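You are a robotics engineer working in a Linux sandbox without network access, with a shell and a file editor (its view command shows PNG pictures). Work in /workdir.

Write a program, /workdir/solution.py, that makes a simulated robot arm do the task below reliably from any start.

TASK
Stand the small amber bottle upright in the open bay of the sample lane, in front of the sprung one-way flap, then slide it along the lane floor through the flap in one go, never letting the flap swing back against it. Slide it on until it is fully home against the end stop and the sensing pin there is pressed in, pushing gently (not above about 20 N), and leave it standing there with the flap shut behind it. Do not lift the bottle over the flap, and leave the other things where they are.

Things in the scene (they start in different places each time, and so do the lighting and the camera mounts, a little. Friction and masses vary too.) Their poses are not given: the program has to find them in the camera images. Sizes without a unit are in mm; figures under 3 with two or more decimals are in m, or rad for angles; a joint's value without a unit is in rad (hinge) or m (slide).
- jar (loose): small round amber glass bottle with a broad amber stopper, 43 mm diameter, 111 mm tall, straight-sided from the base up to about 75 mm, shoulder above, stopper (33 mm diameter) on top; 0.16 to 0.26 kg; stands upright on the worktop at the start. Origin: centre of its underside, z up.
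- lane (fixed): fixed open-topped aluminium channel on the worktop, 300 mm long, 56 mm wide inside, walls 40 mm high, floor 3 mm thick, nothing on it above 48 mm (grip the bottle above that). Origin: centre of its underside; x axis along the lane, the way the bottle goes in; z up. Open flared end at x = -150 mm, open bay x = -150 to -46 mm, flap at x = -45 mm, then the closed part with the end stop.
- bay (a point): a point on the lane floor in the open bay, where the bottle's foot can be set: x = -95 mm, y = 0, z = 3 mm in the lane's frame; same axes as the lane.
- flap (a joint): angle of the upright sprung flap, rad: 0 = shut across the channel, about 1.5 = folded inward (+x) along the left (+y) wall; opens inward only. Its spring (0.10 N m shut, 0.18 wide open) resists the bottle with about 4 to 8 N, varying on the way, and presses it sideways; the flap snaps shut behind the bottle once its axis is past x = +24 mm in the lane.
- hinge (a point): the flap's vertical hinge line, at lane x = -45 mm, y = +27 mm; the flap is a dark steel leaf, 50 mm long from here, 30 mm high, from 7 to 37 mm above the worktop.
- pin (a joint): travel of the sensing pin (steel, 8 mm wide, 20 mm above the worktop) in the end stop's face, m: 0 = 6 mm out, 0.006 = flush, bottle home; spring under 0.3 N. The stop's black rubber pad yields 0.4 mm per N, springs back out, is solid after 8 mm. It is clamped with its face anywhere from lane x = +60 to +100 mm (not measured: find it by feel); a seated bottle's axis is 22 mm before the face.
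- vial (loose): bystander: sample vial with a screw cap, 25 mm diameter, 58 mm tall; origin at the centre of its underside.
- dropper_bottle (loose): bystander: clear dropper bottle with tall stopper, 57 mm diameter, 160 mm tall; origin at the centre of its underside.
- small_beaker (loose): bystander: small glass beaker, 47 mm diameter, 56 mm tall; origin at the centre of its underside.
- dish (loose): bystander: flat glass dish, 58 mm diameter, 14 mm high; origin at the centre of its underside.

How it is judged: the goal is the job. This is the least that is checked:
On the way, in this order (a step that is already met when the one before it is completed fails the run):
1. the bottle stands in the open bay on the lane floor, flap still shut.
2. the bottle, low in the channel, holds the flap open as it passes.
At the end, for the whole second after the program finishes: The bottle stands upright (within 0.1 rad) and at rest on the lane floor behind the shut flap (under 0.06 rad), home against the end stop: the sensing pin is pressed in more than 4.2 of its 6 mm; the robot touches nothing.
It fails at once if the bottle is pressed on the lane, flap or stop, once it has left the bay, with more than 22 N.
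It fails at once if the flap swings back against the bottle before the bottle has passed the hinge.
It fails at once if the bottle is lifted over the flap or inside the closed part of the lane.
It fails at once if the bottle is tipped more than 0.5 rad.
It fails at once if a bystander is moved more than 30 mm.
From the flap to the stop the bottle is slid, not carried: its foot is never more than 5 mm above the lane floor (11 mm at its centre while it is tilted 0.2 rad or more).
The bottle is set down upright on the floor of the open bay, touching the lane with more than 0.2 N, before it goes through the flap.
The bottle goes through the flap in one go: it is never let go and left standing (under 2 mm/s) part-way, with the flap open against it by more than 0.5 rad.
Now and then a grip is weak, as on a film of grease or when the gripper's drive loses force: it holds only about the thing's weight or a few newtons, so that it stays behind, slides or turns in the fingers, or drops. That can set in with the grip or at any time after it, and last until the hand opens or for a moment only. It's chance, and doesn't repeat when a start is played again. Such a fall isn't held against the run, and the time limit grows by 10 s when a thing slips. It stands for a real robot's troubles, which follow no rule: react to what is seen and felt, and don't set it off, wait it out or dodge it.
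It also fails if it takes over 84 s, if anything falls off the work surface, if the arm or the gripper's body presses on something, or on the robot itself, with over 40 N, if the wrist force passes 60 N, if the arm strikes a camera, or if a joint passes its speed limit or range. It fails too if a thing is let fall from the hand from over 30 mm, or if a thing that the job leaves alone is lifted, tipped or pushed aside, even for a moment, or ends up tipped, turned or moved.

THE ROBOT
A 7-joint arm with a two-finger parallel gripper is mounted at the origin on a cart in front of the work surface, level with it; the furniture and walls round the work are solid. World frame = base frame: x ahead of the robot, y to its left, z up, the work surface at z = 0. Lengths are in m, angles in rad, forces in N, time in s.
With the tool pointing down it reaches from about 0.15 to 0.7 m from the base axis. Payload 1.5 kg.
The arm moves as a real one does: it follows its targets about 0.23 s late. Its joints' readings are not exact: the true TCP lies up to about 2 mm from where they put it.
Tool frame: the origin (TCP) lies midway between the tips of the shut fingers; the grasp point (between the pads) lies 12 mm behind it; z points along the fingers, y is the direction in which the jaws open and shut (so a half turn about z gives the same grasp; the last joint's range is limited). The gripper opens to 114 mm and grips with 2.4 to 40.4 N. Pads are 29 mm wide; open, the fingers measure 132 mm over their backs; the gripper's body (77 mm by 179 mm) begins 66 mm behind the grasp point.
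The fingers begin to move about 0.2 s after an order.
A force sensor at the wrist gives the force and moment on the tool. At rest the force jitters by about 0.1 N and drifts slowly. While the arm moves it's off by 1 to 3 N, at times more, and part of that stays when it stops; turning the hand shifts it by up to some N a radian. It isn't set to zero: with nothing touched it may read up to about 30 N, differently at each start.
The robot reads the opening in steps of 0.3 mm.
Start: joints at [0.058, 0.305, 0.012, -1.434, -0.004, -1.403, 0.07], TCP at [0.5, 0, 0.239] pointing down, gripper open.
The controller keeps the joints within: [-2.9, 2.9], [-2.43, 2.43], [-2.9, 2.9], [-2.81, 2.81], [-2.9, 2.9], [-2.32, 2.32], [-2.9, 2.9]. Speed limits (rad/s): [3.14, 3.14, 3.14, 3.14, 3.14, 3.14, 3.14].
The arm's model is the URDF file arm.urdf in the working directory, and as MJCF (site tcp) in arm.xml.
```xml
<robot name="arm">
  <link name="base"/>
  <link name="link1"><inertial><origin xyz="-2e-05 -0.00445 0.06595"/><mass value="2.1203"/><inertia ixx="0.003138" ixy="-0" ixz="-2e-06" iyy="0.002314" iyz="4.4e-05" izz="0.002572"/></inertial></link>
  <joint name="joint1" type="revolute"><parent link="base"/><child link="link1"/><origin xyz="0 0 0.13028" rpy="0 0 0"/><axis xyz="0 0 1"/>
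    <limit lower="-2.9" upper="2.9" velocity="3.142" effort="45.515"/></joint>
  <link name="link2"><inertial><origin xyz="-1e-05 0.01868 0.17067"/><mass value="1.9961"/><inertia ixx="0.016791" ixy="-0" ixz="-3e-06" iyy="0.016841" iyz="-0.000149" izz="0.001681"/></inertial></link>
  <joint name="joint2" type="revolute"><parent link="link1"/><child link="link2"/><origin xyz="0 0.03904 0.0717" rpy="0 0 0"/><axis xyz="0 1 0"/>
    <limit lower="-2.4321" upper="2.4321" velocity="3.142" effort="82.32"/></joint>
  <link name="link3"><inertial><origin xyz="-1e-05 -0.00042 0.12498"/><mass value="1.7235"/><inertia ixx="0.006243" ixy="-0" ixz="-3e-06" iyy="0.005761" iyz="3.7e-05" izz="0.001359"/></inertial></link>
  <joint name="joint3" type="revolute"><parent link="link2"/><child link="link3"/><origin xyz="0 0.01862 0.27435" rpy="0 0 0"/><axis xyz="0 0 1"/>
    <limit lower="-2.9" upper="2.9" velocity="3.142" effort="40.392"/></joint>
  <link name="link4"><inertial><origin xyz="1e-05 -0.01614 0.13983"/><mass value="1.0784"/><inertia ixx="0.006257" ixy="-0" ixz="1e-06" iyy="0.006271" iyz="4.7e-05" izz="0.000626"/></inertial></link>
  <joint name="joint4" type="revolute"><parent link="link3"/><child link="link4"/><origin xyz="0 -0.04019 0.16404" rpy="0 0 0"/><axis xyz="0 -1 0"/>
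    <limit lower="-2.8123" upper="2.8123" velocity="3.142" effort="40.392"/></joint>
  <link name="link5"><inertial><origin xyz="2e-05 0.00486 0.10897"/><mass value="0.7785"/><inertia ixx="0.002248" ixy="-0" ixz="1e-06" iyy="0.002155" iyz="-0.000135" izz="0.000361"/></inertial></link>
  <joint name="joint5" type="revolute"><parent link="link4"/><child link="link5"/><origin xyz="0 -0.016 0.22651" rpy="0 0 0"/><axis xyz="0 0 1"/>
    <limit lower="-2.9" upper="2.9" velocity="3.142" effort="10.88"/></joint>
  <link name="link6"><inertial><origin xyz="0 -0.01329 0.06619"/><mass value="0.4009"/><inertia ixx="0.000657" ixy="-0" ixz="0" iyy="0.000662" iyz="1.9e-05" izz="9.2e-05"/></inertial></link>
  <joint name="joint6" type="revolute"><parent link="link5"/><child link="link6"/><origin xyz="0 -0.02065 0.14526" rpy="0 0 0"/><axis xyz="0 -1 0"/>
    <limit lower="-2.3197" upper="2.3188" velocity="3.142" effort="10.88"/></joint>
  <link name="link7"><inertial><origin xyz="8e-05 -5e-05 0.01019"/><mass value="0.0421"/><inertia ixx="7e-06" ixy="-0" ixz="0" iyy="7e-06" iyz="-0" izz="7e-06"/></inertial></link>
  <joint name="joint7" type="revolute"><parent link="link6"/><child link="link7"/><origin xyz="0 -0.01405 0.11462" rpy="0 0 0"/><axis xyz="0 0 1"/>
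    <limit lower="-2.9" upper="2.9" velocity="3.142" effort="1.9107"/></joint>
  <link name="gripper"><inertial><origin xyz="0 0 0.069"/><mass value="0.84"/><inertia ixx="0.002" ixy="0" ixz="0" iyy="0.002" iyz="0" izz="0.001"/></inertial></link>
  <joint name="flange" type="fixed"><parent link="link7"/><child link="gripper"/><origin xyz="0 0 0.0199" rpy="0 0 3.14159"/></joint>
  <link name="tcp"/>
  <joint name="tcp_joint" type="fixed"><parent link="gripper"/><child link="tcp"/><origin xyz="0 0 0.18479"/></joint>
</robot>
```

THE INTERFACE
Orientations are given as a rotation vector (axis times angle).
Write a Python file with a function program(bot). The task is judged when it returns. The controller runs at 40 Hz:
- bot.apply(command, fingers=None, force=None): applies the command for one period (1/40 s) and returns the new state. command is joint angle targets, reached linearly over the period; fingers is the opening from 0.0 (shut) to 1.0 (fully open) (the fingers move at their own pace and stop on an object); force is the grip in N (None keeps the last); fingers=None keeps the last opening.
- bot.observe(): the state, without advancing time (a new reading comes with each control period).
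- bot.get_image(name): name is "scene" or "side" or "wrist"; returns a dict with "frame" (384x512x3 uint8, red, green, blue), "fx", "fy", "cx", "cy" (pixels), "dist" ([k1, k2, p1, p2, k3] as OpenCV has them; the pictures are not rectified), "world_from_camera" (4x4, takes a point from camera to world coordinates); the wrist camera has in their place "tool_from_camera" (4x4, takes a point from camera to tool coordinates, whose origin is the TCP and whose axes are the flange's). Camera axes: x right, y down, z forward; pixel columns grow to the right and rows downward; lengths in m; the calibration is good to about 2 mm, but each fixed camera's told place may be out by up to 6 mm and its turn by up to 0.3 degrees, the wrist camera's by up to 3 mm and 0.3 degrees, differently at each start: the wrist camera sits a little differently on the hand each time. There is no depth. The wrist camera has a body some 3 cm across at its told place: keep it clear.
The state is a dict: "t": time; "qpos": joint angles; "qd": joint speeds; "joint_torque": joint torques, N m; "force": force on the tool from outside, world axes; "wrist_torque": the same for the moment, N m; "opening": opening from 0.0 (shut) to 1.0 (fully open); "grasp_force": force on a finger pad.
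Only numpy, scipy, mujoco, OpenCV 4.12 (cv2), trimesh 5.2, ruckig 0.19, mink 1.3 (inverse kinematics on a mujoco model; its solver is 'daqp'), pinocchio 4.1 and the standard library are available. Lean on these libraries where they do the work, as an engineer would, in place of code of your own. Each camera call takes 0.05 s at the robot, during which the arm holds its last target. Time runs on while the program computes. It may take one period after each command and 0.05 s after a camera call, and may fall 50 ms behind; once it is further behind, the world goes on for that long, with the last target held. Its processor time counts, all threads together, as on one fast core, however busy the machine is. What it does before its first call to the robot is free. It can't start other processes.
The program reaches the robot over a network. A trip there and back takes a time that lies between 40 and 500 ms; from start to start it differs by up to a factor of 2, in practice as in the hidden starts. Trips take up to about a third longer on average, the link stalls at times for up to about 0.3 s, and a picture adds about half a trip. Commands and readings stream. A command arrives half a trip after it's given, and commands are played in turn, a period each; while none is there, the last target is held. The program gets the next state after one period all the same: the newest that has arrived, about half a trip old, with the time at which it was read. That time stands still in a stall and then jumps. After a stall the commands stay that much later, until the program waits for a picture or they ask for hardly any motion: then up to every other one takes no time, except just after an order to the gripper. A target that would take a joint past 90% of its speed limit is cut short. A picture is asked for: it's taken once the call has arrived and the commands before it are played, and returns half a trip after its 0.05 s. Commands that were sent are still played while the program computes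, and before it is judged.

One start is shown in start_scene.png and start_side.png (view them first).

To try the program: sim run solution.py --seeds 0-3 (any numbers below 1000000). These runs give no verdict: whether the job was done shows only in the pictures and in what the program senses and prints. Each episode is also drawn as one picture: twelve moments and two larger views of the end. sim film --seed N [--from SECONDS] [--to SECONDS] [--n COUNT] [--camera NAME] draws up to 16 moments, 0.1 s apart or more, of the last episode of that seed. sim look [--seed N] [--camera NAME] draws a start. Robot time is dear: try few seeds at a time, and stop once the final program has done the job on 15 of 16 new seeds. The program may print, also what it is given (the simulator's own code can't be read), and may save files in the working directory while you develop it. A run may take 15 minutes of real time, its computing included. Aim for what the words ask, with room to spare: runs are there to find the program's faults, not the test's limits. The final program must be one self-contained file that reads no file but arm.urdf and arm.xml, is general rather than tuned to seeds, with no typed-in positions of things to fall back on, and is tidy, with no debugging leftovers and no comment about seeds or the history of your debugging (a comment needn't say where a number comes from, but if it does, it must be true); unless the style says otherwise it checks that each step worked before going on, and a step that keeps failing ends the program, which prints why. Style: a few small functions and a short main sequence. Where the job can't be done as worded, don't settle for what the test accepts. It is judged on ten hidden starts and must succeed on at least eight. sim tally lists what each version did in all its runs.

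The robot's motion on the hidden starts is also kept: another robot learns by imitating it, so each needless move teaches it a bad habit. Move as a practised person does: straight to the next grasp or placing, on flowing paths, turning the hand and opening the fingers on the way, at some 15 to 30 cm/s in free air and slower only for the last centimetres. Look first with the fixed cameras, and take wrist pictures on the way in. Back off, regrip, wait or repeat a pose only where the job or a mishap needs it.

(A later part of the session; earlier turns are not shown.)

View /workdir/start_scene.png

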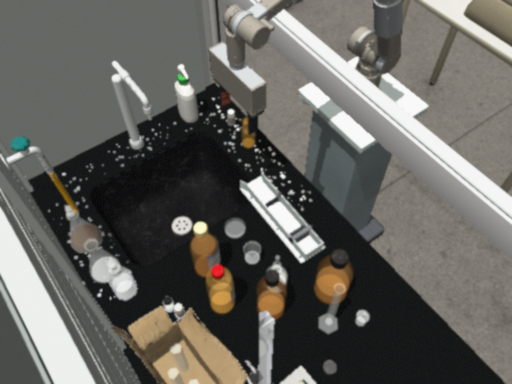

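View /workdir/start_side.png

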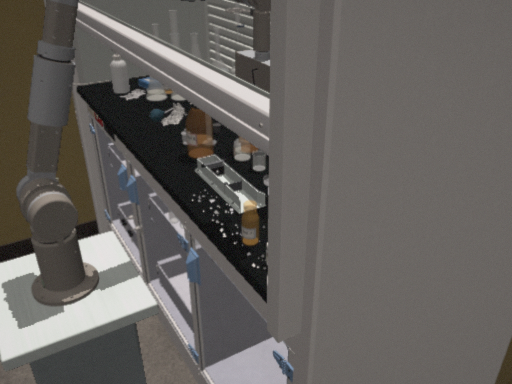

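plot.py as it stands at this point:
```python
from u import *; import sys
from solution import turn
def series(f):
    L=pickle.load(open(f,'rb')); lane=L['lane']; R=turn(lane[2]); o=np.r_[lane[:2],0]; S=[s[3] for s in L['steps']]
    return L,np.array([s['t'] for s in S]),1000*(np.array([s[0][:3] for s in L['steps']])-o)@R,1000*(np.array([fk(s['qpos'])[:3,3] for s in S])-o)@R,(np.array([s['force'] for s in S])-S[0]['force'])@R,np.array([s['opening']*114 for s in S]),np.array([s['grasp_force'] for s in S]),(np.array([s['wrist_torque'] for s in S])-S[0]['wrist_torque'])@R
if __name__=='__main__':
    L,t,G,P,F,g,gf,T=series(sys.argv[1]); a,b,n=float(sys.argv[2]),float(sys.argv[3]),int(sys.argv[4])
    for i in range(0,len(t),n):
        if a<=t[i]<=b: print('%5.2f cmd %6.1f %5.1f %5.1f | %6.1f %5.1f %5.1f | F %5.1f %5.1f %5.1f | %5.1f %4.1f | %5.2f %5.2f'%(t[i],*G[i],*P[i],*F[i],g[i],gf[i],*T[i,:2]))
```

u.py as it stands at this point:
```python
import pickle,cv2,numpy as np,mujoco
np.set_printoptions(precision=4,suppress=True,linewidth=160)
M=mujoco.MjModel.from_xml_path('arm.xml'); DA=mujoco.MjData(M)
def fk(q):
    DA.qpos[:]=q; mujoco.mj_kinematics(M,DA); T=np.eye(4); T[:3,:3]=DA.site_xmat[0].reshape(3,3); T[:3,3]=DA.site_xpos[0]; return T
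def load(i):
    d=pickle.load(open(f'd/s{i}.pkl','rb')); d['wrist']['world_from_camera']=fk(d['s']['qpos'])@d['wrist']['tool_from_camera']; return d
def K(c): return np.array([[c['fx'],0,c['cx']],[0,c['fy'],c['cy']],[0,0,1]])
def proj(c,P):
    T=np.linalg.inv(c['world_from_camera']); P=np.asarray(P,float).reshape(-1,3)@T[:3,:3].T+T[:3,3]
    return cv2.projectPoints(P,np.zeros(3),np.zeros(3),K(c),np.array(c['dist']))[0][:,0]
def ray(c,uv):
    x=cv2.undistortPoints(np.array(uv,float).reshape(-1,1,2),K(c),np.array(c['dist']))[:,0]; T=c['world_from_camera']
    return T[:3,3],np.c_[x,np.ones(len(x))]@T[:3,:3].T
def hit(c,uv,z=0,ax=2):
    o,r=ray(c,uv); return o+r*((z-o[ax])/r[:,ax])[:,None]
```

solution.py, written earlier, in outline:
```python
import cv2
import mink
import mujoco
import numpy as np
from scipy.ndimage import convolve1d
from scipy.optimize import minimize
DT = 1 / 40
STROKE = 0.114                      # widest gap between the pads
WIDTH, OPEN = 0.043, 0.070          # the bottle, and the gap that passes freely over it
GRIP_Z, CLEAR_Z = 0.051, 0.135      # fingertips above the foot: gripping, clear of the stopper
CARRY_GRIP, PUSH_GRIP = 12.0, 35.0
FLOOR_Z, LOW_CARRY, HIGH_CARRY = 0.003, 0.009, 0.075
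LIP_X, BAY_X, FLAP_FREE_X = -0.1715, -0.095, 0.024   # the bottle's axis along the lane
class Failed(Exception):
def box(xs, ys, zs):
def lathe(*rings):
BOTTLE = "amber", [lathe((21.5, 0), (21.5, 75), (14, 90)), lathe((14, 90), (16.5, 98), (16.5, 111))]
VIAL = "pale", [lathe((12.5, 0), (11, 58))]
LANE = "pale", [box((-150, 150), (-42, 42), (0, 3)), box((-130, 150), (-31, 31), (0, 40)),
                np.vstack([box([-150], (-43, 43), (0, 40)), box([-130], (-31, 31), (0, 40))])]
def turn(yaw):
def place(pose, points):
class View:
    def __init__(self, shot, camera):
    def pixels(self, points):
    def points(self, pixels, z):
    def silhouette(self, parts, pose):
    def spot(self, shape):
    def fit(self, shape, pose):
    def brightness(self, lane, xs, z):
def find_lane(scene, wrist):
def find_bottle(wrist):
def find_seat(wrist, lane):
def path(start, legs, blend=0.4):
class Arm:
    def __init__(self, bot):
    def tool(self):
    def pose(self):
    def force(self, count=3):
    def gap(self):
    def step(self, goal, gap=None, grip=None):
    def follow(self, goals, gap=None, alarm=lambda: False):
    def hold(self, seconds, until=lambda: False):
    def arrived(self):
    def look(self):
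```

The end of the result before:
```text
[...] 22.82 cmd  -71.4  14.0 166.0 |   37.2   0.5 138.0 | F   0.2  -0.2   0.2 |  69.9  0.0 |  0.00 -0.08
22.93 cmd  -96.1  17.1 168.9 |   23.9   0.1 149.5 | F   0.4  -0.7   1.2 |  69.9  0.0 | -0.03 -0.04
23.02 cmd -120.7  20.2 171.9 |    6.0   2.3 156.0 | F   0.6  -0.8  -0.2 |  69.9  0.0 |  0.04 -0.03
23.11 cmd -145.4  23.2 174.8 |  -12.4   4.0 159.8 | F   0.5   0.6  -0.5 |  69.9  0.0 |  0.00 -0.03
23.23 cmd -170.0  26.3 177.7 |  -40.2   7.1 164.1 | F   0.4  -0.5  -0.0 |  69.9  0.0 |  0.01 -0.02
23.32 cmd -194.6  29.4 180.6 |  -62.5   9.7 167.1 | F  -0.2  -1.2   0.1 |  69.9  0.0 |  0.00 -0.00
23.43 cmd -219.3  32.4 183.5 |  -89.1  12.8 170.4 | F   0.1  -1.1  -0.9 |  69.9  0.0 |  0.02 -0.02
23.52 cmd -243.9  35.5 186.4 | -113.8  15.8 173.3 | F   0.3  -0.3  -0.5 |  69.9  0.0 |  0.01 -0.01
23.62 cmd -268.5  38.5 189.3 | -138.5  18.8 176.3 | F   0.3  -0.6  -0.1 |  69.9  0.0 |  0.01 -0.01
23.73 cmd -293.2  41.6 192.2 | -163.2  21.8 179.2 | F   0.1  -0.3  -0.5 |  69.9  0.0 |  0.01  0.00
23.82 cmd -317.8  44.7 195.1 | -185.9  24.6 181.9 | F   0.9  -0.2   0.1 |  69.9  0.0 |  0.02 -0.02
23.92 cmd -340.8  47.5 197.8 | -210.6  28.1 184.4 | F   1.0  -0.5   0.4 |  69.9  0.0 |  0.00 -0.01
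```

```bash
cd /workdir; cat > t3.py <<'E'
from plot import *; import solution as so
L,t,G,P,F,g,gf,T=series('d/e3.pkl')
class B:
    def observe(s): return L['pics'][0][2]
    def apply(s,q,**k): Q.append(q.copy()); return s.observe()
Q=[]; a=so.Arm(B())
for s in L['steps']: a.step(s[0])
Q=np.array(Q); q=np.array([s[3]['qpos'] for s in L['steps']]); R=turn(L['lane'][2])
from scipy.spatial.transform import Rotation as Ro
for tt in (7.8,11,13.3,14.3,15,16.4,20,21.9):
    i=np.searchsorted(t,tt); Tm=fk(q[i]); mujoco.mj_comPos(M,DA); J=np.zeros((6,7)); mujoco.mj_jacSite(M,DA,J[:3],J[3:],0)
    tau=J[:3].T@(R@F[i])+J[3:].T@np.cross([0,0,-.04],R@F[i])
    print(tt,'dq',(1000*(q[i]-Q[i-20])).round(1),'tau',tau.round(2),'tilt',(Tm[:3,2]@R)[:2])
ims=[p[1]['frame'][:,:,::-1] for p in L['pics'][1:]]
cv2.imwrite('pics/t.png',cv2.resize(np.vstack([np.hstack(ims[:3]),np.hstack(ims[3:6])]),None,fx=1.25,fy=1.25))
E
python t3.py
```

View /workdir/pics/t.png

```text
7.8 dq [-0.1 -0.1 -0.3 -0.1 -0.   0.3 -0.5] tau [-0.19  1.26 -0.1  -0.78 -0.04 -0.01 -0.  ] tilt [-0.0001 -0.0003]
11 dq [ 0.3 -2.2  0.3  2.6 -0.2 -2.1  0.1] tau [ 0.29 -3.35  0.03  1.95 -0.02 -0.06  0.  ] tilt [ 0.0006 -0.0026]
13.3 dq [-12.3  -3.3 -16.9  -4.3 -17.4  -8.3   0.2] tau [-3.1  -4.02 -3.8   1.37 -2.01 -0.87  0.  ] tilt [-0.0236  0.0024]
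14.3 dq [-19.4  -3.7 -27.   -7.8 -32.5 -17.1 -11.4] tau [-7.43 -4.36 -8.63  0.01 -4.46 -2.21  0.  ] tilt [-0.0445  0.0054]
15 dq [-15.2  -2.7 -20.4  -4.2 -23.1  -5.  -11.6] tau [-4.86 -3.05 -5.42  1.46 -2.95 -0.36  0.  ] tilt [-0.0291 -0.0061]
16.4 dq [ -9.9  -2.5 -15.1  -2.9 -16.8  -6.2  -7.3] tau [-3.15 -3.8  -3.66  1.77 -1.99 -0.41  0.  ] tilt [-0.0223 -0.0043]
20 dq [-10.5  -2.7 -16.   -3.5 -17.8  -8.3  -5.2] tau [-3.45 -4.18 -4.03  1.77 -2.17 -0.6   0.  ] tilt [-0.0247 -0.0029]
21.9 dq [ 3.5  1.2  0.9 -0.4  2.4  2.2 -3.6] tau [ 0.03  0.1   0.06  0.03  0.02  0.07 -0.  ] tilt [0.0026 0.0007]
```

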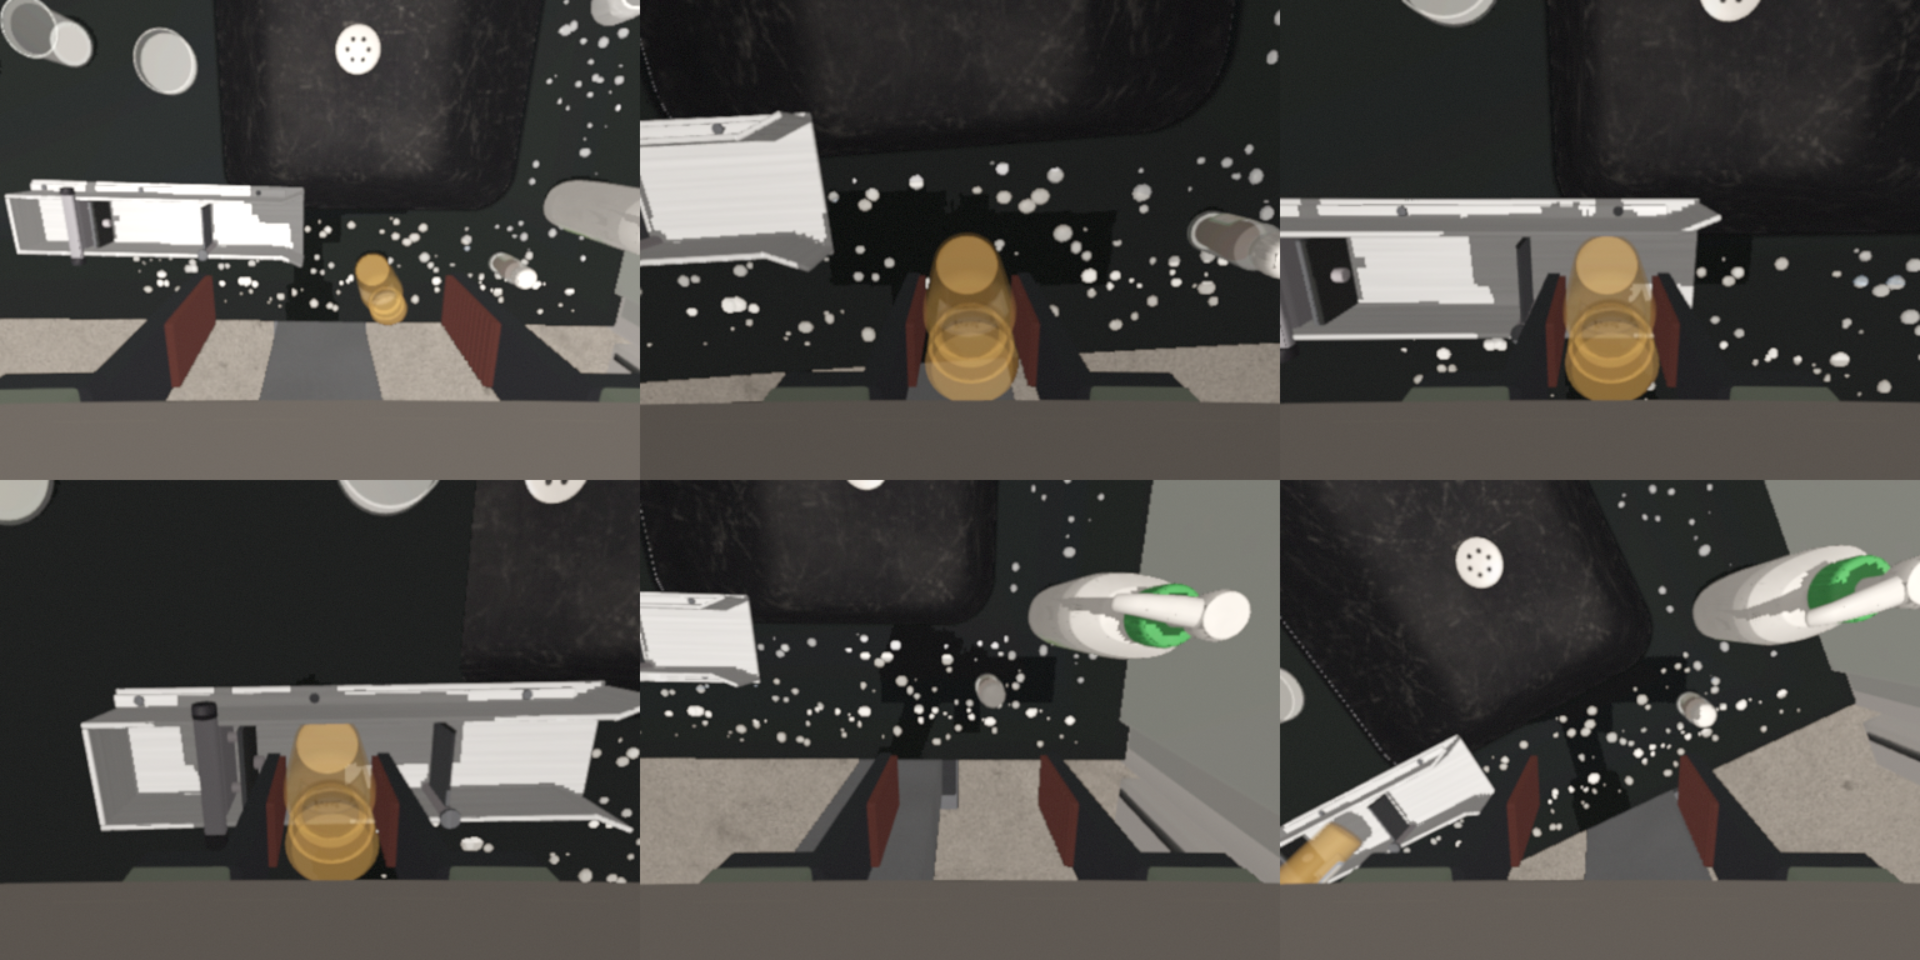

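```bash
cd /workdir; cat > t4.py <<'E'
from u import *
L=pickle.load(open('d/e3.pkl','rb')); C=[]
for n,r,s in L['pics'][5:7]: r['world_from_camera']=fk(s['qpos'])@r['tool_from_camera']; C.append(r)
a=lambda p:(np.array(p)-[640,480])/1.25; b=lambda p:(np.array(p)-[1280,480])/1.25
for z in (.18,.19,.2,.21,.22): print('tip',hit(C[0],a([(1115,601)]),z),hit(C[1],b([(1808,618)]),z),'head',hit(C[0],a([(1226,615)]),z))
for z in (.1,.12,.14): print('side',hit(C[0],a([(1125,573),(1130,658)]),z).ravel(),hit(C[1],b([(1785,560),(1800,642)]),z).ravel())
print(hit(C[0],a([(1029,613)])),hit(C[1],b([(1694,615)])))
c=np.array([.507,-.277])
for j in ([.45,-.21],[.45,-.19],[.43,-.21],[.41,-.21]):
  out=[]
  for yaw in (0,-5,-10,-15,-20,-25,-30):
    y=np.radians(yaw); R=np.array([[np.cos(y),-np.sin(y)],[np.sin(y),np.cos(y)]]); l=(c-j)@R
    body=np.linalg.norm(np.maximum(np.abs(l)-[.0385,.0895],0))-.029; cam=j+R@[.0755,.0056]
    out.append((yaw,round(body*1e3),round(1e3*(min(np.linalg.norm(cam-[.511,yy]) for yy in np.linspace(-.28,-.243,9))-.02))))
  print(j,out)
E
python t4.py
```

```text
tip [[ 0.5142 -0.252   0.18  ]] [[ 0.51   -0.2525  0.18  ]] head [[ 0.5072 -0.3069  0.18  ]]
tip [[ 0.5137 -0.2479  0.19  ]] [[ 0.5126 -0.2476  0.19  ]] head [[ 0.5071 -0.2998  0.19  ]]
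tip [[ 0.5133 -0.2437  0.2   ]] [[ 0.5153 -0.2426  0.2   ]] head [[ 0.507  -0.2926  0.2   ]]
tip [[ 0.5128 -0.2395  0.21  ]] [[ 0.5179 -0.2376  0.21  ]] head [[ 0.5069 -0.2855  0.21  ]]
tip [[ 0.5123 -0.2354  0.22  ]] [[ 0.5206 -0.2327  0.22  ]] head [[ 0.5068 -0.2783  0.22  ]]
side [ 0.5362 -0.29    0.1     0.4784 -0.3012  0.1   ] [ 0.5325 -0.2913  0.1     0.4755 -0.2817  0.1   ]
side [ 0.5339 -0.2813  0.12    0.4804 -0.2917  0.12  ] [ 0.5345 -0.2814  0.12    0.4818 -0.2726  0.12  ]
side [ 0.5316 -0.2726  0.14    0.4824 -0.2821  0.14  ] [ 0.5365 -0.2716  0.14    0.4881 -0.2634  0.14  ]
[[ 0.5122 -0.2446  0.    ]] [[ 0.5184 -0.2459  0.    ]]
[0.45, -0.21] [(0, -11, 21), (-5, -5, 15), (-10, 0, 9), (-15, 5, 3), (-20, 9, -3), (-25, 12, -8), (-30, 15, -13)]
[0.45, -0.19] [(0, -11, 40), (-5, -3, 34), (-10, 4, 28), (-15, 10, 21), (-20, 16, 15), (-25, 21, 8), (-30, 25, 1)]
[0.43, -0.21] [(0, 10, 19), (-5, 15, 12), (-10, 20, 6), (-15, 24, 0), (-20, 28, -5), (-25, 31, -8), (-30, 33, -7)]
[0.41, -0.21] [(0, 30, 26), (-5, 35, 21), (-10, 40, 16), (-15, 44, 13), (-20, 47, 11), (-25, 49, 11), (-30, 50, 13)]
```

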